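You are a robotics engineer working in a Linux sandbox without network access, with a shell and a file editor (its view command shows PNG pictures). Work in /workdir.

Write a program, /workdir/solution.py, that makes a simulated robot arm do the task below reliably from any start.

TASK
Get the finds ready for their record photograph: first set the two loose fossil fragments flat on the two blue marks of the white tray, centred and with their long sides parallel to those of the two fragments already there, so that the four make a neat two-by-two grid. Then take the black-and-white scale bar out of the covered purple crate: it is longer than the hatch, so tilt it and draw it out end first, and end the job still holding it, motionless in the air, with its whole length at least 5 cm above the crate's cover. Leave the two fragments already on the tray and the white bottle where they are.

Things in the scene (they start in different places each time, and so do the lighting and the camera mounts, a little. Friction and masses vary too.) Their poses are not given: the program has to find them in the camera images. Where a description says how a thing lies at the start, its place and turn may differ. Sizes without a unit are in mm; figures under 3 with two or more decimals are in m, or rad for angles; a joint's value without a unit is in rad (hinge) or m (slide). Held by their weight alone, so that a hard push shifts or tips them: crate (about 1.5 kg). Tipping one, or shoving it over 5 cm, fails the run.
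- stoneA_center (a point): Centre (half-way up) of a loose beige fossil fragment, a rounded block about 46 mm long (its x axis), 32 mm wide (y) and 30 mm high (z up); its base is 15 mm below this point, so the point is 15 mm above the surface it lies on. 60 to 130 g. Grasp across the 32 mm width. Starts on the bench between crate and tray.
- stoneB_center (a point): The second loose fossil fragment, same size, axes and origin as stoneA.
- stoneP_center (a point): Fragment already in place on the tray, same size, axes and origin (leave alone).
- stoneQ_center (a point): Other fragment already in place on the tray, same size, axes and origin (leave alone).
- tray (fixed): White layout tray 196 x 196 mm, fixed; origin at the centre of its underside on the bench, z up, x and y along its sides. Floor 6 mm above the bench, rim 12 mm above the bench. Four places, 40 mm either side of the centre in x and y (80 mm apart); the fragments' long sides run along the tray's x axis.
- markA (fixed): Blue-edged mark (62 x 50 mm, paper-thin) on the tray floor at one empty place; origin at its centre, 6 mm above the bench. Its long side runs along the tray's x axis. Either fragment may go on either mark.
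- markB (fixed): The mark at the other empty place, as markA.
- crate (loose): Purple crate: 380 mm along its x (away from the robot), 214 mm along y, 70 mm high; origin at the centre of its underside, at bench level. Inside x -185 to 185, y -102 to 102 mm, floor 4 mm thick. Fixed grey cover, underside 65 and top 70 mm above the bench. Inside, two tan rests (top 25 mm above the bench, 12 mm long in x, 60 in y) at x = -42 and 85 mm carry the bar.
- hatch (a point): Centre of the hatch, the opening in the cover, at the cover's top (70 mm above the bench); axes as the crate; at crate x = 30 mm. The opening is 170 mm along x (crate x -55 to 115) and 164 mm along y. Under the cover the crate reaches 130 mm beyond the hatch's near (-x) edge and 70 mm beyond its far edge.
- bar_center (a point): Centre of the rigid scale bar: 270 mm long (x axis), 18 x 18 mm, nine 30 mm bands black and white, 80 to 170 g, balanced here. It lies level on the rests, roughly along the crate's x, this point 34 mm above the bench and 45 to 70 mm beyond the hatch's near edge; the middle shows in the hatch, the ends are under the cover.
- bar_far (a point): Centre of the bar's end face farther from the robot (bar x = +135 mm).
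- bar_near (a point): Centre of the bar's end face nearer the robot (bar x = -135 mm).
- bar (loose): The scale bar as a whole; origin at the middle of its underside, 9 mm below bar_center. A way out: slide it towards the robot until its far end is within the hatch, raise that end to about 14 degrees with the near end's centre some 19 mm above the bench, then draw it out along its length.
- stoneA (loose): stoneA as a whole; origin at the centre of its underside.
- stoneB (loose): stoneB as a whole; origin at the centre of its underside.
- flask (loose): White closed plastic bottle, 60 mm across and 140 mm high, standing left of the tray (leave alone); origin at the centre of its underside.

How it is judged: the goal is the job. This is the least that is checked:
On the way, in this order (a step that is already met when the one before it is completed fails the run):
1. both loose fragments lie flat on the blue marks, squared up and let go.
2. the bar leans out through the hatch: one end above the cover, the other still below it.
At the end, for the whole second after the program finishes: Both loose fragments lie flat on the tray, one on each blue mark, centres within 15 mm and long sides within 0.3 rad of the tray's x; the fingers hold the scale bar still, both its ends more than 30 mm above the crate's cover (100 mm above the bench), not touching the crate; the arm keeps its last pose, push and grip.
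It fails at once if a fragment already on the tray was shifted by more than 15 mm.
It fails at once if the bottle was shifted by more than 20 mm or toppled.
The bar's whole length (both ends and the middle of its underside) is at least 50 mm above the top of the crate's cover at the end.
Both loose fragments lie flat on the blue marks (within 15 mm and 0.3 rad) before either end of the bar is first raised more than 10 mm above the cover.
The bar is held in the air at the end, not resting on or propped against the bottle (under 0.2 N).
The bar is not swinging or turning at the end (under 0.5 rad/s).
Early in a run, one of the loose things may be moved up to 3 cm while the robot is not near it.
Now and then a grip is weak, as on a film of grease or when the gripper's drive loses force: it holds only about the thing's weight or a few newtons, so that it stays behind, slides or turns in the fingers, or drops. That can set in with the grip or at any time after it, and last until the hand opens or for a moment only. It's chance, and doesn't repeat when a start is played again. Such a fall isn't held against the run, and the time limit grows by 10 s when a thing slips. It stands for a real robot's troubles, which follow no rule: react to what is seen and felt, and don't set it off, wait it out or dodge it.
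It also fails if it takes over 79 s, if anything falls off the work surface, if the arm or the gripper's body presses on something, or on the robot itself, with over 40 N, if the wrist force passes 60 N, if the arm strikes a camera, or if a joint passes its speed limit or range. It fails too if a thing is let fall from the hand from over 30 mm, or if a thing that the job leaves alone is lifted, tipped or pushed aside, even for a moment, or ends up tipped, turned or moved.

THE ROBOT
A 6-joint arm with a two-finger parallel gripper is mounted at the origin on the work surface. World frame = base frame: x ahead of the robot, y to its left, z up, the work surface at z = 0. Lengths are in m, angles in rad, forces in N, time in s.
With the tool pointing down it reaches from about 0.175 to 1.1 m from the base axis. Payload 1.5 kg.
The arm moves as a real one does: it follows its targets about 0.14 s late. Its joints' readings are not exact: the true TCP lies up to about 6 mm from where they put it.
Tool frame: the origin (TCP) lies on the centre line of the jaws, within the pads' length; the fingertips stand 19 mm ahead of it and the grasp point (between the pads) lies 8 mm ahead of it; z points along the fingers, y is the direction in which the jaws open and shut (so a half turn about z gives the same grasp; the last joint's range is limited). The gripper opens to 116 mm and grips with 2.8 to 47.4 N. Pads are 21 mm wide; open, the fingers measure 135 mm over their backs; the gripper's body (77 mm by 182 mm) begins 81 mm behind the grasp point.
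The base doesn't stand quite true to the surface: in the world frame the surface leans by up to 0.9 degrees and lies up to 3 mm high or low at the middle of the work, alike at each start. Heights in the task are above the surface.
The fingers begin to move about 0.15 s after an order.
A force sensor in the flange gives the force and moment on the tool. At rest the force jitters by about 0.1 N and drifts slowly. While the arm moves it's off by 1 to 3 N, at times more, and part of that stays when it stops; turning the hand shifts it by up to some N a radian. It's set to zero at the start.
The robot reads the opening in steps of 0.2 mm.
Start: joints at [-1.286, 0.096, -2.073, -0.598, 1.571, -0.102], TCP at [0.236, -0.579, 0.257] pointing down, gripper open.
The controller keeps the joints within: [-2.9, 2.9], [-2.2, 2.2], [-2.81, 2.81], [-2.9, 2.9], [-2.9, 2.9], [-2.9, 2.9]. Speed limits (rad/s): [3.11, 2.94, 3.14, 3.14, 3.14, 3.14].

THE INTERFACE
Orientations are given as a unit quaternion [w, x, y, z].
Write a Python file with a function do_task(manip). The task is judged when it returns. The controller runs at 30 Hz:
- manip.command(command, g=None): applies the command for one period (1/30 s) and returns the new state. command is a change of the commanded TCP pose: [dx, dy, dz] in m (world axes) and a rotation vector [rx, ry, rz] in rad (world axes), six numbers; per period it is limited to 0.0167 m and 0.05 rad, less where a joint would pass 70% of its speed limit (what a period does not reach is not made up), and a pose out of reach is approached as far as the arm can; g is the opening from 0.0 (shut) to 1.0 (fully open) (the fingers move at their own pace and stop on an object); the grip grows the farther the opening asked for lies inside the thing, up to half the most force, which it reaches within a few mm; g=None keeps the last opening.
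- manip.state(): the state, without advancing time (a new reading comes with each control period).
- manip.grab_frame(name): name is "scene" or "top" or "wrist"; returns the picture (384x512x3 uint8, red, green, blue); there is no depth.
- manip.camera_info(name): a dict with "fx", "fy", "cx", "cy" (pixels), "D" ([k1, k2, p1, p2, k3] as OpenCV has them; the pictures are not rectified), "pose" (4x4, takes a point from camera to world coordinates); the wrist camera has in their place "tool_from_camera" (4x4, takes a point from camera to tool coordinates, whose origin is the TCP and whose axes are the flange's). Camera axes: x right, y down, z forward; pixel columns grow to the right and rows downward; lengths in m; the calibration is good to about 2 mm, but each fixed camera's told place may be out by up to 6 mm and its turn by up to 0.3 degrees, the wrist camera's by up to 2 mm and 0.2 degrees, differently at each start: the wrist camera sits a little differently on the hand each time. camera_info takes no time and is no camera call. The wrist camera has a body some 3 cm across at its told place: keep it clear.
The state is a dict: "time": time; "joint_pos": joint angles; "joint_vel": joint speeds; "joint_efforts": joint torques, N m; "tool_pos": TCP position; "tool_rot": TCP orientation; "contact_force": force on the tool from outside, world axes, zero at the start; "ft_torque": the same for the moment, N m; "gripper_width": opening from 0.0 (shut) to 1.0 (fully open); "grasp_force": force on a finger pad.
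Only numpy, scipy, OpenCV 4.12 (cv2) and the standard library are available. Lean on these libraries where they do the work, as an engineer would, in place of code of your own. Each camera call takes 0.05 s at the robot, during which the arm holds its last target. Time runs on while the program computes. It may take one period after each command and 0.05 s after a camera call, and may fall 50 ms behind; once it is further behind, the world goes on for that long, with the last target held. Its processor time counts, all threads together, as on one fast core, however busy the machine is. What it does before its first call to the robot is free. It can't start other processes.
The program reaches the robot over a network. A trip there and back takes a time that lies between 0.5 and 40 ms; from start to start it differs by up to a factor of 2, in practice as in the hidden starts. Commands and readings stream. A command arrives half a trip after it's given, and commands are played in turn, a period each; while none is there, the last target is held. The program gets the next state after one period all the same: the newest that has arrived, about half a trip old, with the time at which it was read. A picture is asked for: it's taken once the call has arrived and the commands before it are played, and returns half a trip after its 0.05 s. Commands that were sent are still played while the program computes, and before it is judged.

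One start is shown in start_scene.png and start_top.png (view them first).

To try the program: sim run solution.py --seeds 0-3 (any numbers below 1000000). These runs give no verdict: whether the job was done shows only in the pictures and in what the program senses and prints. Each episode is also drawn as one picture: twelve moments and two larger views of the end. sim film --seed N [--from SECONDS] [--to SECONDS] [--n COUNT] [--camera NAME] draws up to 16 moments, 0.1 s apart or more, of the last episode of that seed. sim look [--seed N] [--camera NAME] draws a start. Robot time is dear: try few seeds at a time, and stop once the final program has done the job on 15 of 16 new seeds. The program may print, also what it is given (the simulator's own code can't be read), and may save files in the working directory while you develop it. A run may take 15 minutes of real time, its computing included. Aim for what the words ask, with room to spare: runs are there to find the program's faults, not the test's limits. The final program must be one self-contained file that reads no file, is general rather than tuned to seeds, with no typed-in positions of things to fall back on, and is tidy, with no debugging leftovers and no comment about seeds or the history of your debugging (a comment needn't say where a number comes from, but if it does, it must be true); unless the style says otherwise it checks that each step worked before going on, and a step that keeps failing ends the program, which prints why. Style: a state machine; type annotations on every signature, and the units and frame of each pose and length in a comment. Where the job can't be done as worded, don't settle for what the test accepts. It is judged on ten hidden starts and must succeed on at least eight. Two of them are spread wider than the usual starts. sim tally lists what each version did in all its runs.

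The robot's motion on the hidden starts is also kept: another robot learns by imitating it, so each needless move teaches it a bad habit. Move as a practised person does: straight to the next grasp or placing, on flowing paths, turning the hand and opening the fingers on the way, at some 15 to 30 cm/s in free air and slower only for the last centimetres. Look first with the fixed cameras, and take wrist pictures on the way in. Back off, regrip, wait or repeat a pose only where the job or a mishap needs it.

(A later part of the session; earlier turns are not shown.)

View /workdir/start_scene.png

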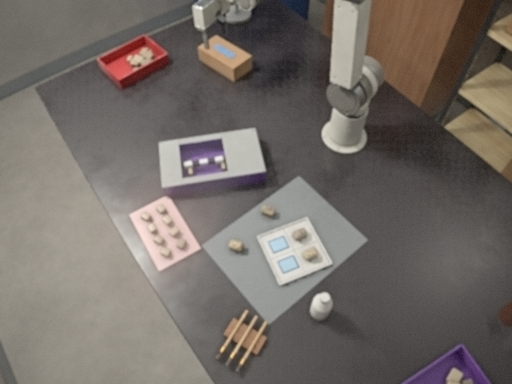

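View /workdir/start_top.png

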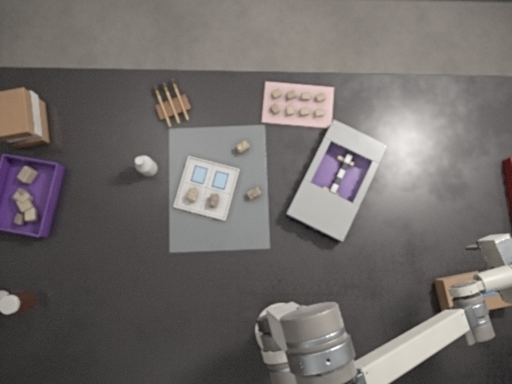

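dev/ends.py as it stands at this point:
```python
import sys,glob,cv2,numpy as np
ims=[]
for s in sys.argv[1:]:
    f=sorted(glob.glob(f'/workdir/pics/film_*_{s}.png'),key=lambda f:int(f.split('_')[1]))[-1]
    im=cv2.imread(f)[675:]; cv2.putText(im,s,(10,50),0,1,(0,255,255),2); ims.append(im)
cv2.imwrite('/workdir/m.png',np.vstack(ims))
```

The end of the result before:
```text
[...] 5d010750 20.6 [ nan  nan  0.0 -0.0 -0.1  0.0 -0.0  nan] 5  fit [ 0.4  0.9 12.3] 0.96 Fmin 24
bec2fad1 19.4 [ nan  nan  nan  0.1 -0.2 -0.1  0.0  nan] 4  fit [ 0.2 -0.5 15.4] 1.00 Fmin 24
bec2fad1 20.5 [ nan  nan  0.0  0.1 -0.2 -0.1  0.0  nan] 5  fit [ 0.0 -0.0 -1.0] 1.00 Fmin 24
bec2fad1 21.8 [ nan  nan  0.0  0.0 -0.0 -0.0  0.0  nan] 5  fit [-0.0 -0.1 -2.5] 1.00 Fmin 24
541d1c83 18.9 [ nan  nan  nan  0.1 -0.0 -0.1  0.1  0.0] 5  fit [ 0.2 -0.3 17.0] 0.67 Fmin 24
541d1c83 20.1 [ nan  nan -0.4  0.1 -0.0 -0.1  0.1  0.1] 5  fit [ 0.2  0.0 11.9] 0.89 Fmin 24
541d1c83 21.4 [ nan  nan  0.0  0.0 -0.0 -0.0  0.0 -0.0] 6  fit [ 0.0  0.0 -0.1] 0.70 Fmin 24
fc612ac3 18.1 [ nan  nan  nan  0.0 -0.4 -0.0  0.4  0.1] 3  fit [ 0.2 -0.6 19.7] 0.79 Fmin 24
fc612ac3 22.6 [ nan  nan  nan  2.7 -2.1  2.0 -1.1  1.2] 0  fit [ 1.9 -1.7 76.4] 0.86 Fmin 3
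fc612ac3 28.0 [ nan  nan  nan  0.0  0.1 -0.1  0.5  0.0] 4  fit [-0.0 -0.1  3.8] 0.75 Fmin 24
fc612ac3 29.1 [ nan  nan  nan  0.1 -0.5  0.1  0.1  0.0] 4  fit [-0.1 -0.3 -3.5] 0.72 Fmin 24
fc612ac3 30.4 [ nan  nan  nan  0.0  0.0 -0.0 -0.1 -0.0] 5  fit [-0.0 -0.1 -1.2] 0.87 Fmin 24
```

```bash
cd /workdir && awk 'length>120{print FNR": "length}' solution.py; md5sum solution.py && sim run solution.py --seeds 410-413 && python3 dev/ends.py 410 411 412 413
```

View /workdir/m.png

```text
87bc91febd9fd3883251e07aa6afa61b  solution.py
seed 410: ran (19.92 s, 0.13 s of it while the program computed)
  peaks (forces smoothed over 0.04 s; joint_speed as a share of its limit): {'wrist_N': 9.27, 'joint_speed': 0.29}
seed 411: ran (23.1 s, 0.07 s of it while the program computed)
  peaks (forces smoothed over 0.04 s; joint_speed as a share of its limit): {'wrist_N': 7.06, 'joint_speed': 0.48}
seed 412: ran (22.92 s, 0.12 s of it while the program computed)
  peaks (forces smoothed over 0.04 s; joint_speed as a share of its limit): {'wrist_N': 7.82, 'joint_speed': 0.43}
seed 413: ran (21.85 s, 0.12 s of it while the program computed)
  peaks (forces smoothed over 0.04 s; joint_speed as a share of its limit): {'wrist_N': 6.86, 'joint_speed': 0.54}
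seed 410 drawn, picture: /workdir/pics/film_30_410.png
seed 411 drawn, picture: /workdir/pics/film_30_411.png
seed 412 drawn, picture: /workdir/pics/film_30_412.png
seed 413 drawn, picture: /workdir/pics/film_30_413.png
4 run
```

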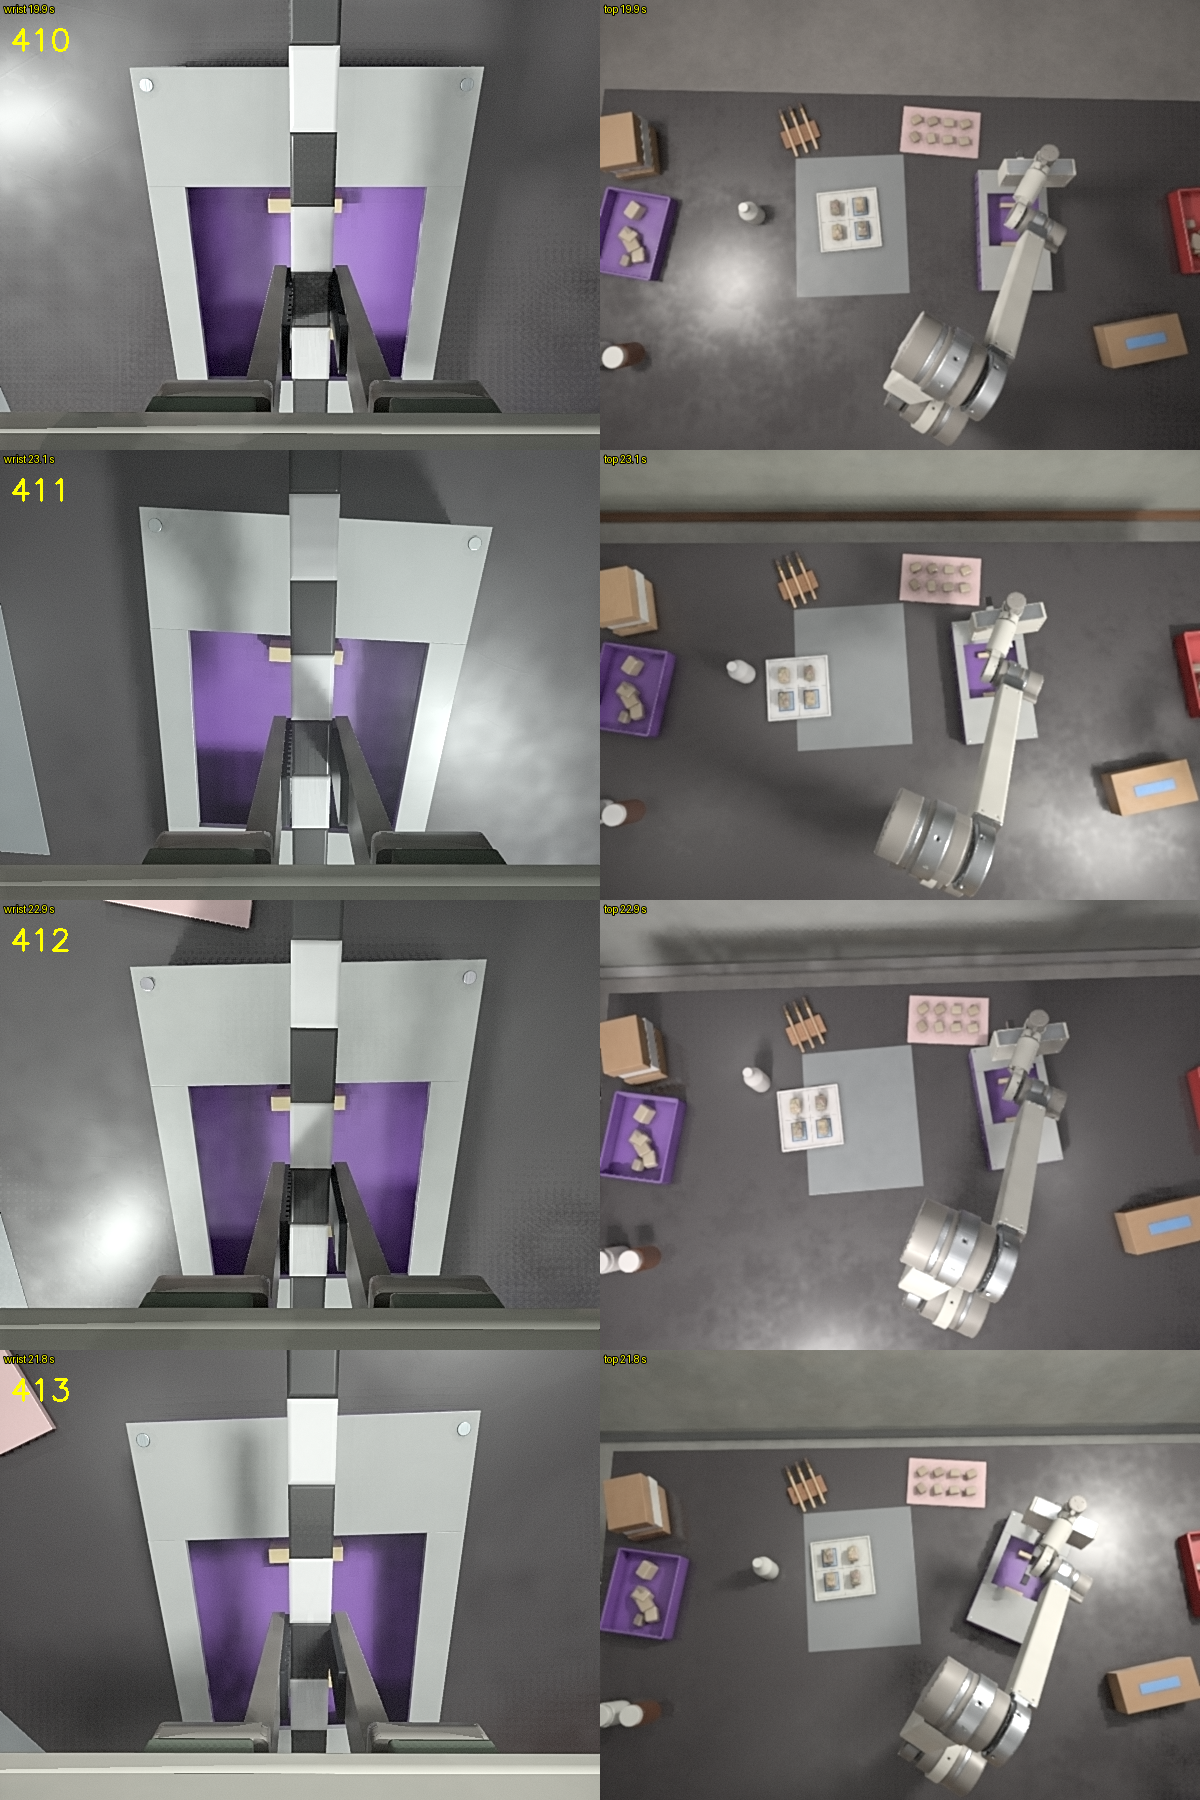

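```bash
cd /workdir && sim run solution.py --seeds 414-417 && python3 dev/ends.py 414 415 416 417
```

View /workdir/m.png

```text
seed 414: ran (22.47 s, 0.12 s of it while the program computed)
  peaks (forces smoothed over 0.04 s; joint_speed as a share of its limit): {'wrist_N': 6.16, 'joint_speed': 0.52}
seed 415: ran (21.93 s, 0.12 s of it while the program computed)
  peaks (forces smoothed over 0.04 s; joint_speed as a share of its limit): {'wrist_N': 8.09, 'joint_speed': 0.4}
seed 416: ran (22.62 s, 0.11 s of it while the program computed)
  peaks (forces smoothed over 0.04 s; joint_speed as a share of its limit): {'wrist_N': 5.38, 'joint_speed': 0.52}
seed 417: ran (20.22 s, 0.12 s of it while the program computed)
  peaks (forces smoothed over 0.04 s; joint_speed as a share of its limit): {'wrist_N': 6.07, 'joint_speed': 0.3}
seed 414 drawn, picture: /workdir/pics/film_34_414.png
seed 415 drawn, picture: /workdir/pics/film_34_415.png
seed 416 drawn, picture: /workdir/pics/film_34_416.png
seed 417 drawn, picture: /workdir/pics/film_34_417.png
4 run
```

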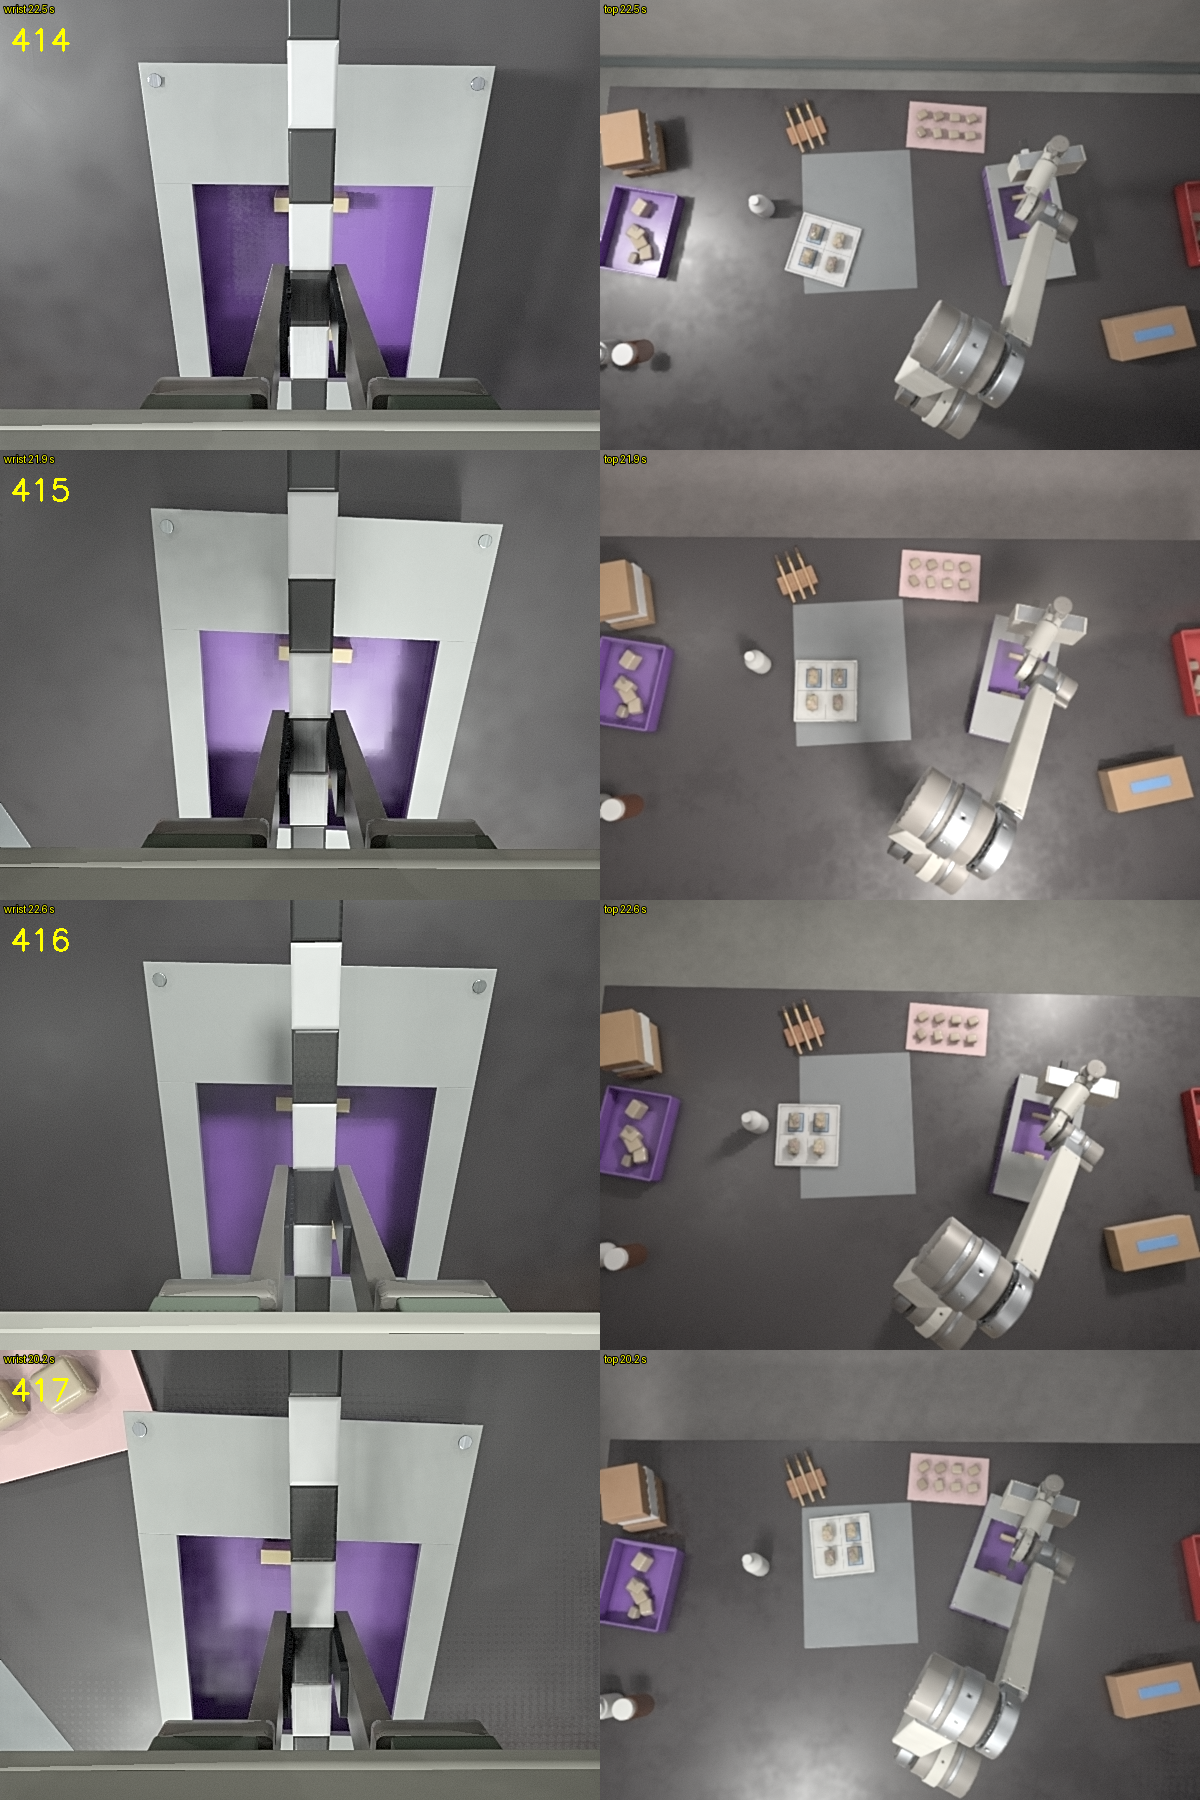

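```bash
cd /workdir && sim run solution.py --seeds 418-421 && python3 dev/ends.py 418 419 420 421
```

View /workdir/m.png

```text
seed 418: ran (22.22 s, 0.13 s of it while the program computed)
  peaks (forces smoothed over 0.04 s; joint_speed as a share of its limit): {'wrist_N': 7.18, 'joint_speed': 0.53}
seed 419: ran (21.43 s, 0.07 s of it while the program computed)
  peaks (forces smoothed over 0.04 s; joint_speed as a share of its limit): {'wrist_N': 7.45, 'joint_speed': 0.29}
seed 420: ran (20.83 s, 0.06 s of it while the program computed)
  peaks (forces smoothed over 0.04 s; joint_speed as a share of its limit): {'wrist_N': 10.07, 'joint_speed': 0.54}
seed 421: ran (21.22 s, 0.12 s of it while the program computed)
  peaks (forces smoothed over 0.04 s; joint_speed as a share of its limit): {'wrist_N': 12.77, 'joint_speed': 0.29}
seed 418 drawn, picture: /workdir/pics/film_38_418.png
seed 419 drawn, picture: /workdir/pics/film_38_419.png
seed 420 drawn, picture: /workdir/pics/film_38_420.png
seed 421 drawn, picture: /workdir/pics/film_38_421.png
4 run
```

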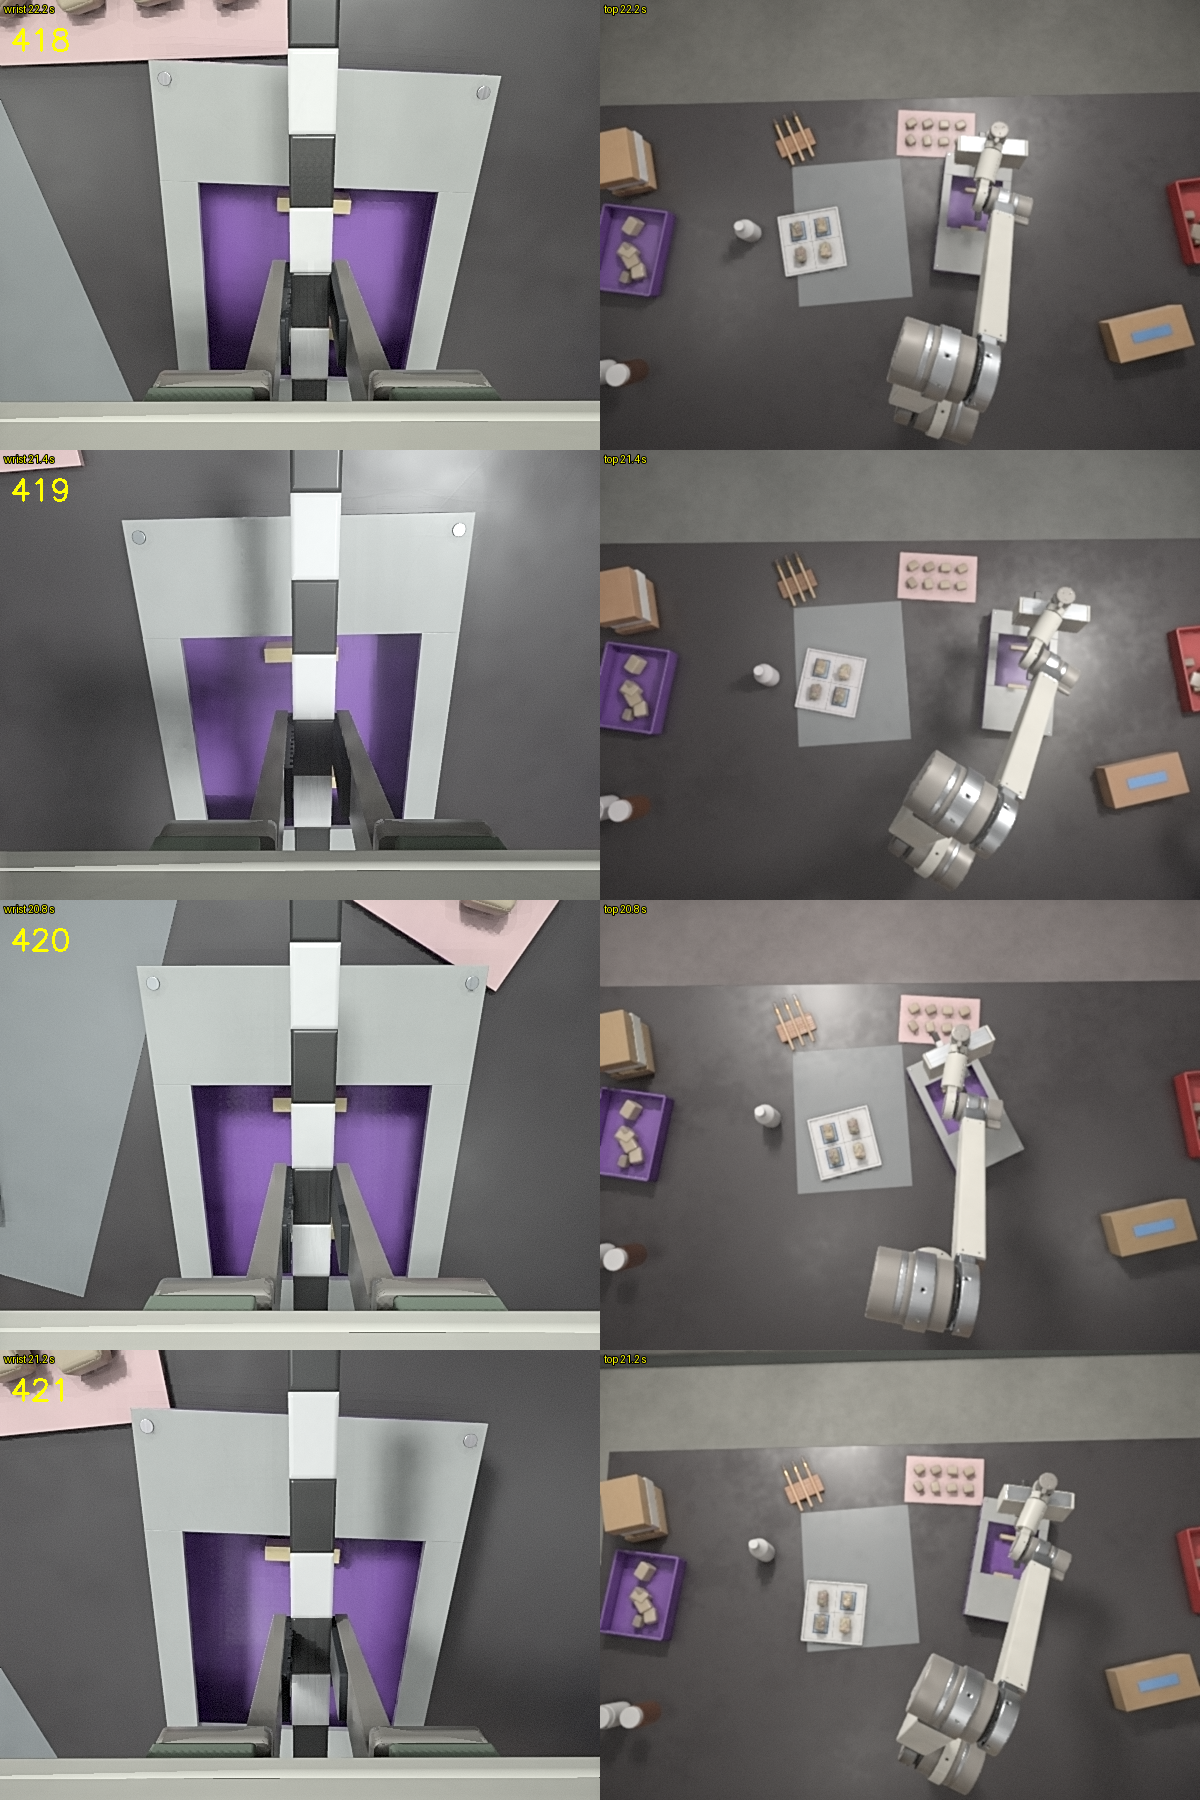

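```bash
cd /workdir && sim run solution.py --seeds 422-425 && python3 dev/ends.py 422 423 424 425; sim tally | tail -6; md5sum solution.py
```

View /workdir/m.png

```text
seed 422: ran (25.02 s, 0.07 s of it while the program computed)
  peaks (forces smoothed over 0.04 s; joint_speed as a share of its limit): {'wrist_N': 5.1, 'joint_speed': 0.47}
  printed:
    4.6 s: a fragment slipped from the fingers; trying again.
seed 423: ran (22.72 s, 0.08 s of it while the program computed)
  peaks (forces smoothed over 0.04 s; joint_speed as a share of its limit): {'wrist_N': 7.31, 'joint_speed': 0.29}
seed 424: ran (21.38 s, 0.07 s of it while the program computed)
  peaks (forces smoothed over 0.04 s; joint_speed as a share of its limit): {'wrist_N': 8.82, 'joint_speed': 0.55}
seed 425: ran (22.38 s, 0.07 s of it while the program computed)
  peaks (forces smoothed over 0.04 s; joint_speed as a share of its limit): {'wrist_N': 7.48, 'joint_speed': 0.52}
seed 422 drawn, picture: /workdir/pics/film_42_422.png
seed 423 drawn, picture: /workdir/pics/film_42_423.png
seed 424 drawn, picture: /workdir/pics/film_42_424.png
seed 425 drawn, picture: /workdir/pics/film_42_425.png
4 run
version 7, dev/rec.py: 1 runs, on seeds 300; peak wrist force 8 N, highest fall 34 mm, largest shift of a thing to be left alone 0 mm
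version 8, dev/rec.py: 1 runs, on seeds 301; peak wrist force 7 N, highest fall 44 mm, largest shift of a thing to be left alone 0 mm
version 9, dev/rec.py: 1 runs, on seeds 302; peak wrist force 13 N, highest fall 7 mm, largest shift of a thing to be left alone 0 mm
version 10, dev/rec.py: 6 runs, on seeds 400-404,407; peak wrist force 12 N, highest fall 1 mm, largest shift of a thing to be left alone 0 mm
version 11, solution.py: 4 runs, on seeds 404-407; peak wrist force 12 N, highest fall 1 mm, largest shift of a thing to be left alone 0 mm
version 12, solution.py as it stands: 16 runs, on seeds 410-425; peak wrist force 13 N, highest fall 0 mm, largest shift of a thing to be left alone 0 mm
87bc91febd9fd3883251e07aa6afa61b  solution.py
```

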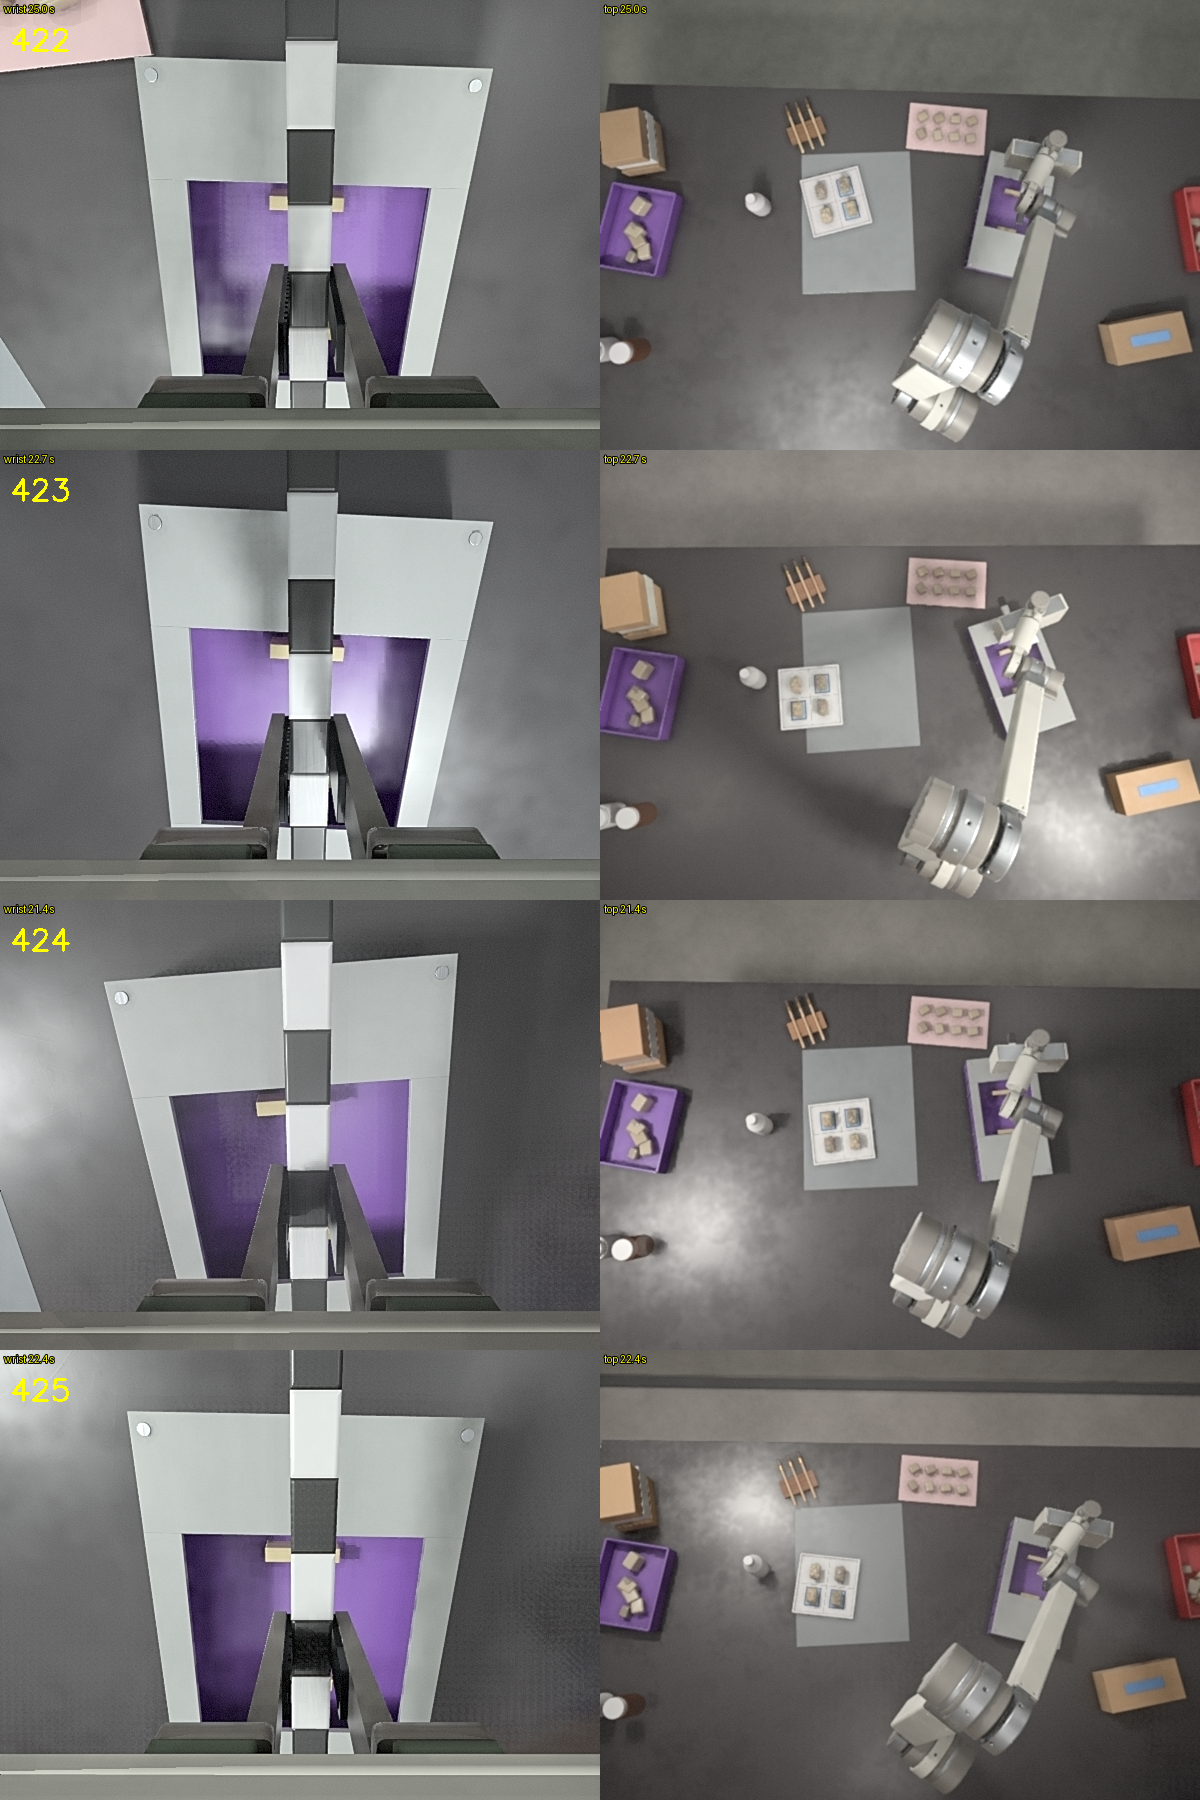

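```bash
cd /workdir && sim film --seed 422 --from 3.4 --to 8.2 --n 12 --camera wrist
```

```text
picture: /workdir/pics/part_3_422.png
```

View /workdir/pics/part_3_422.png

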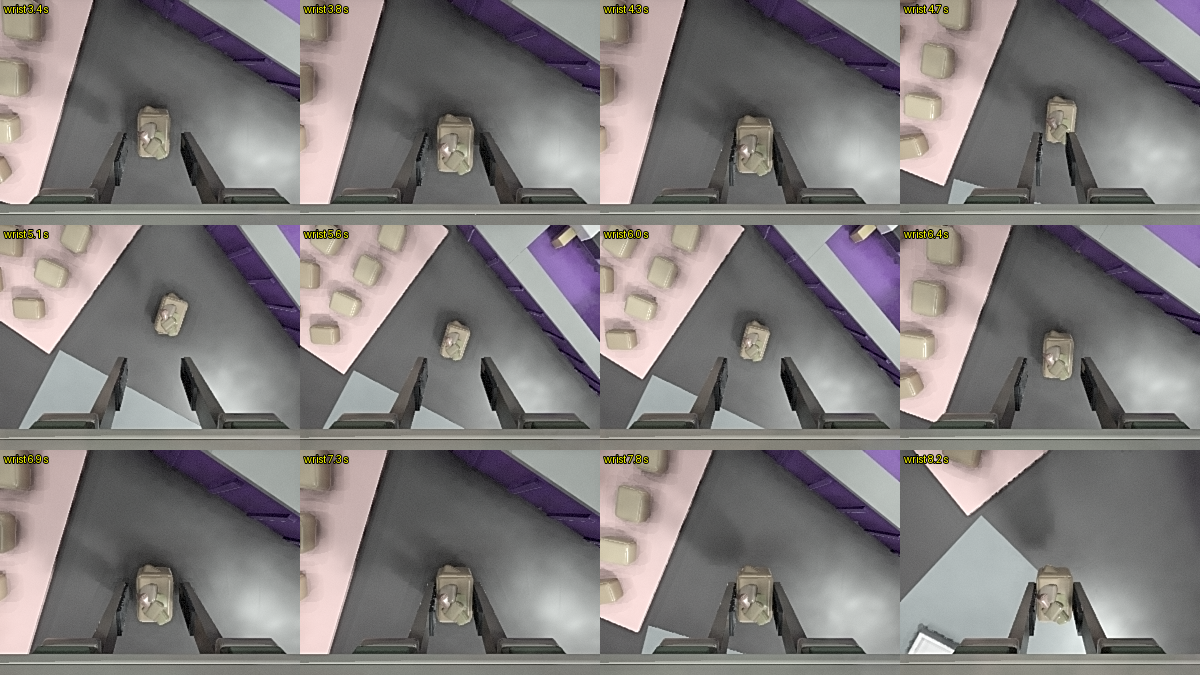

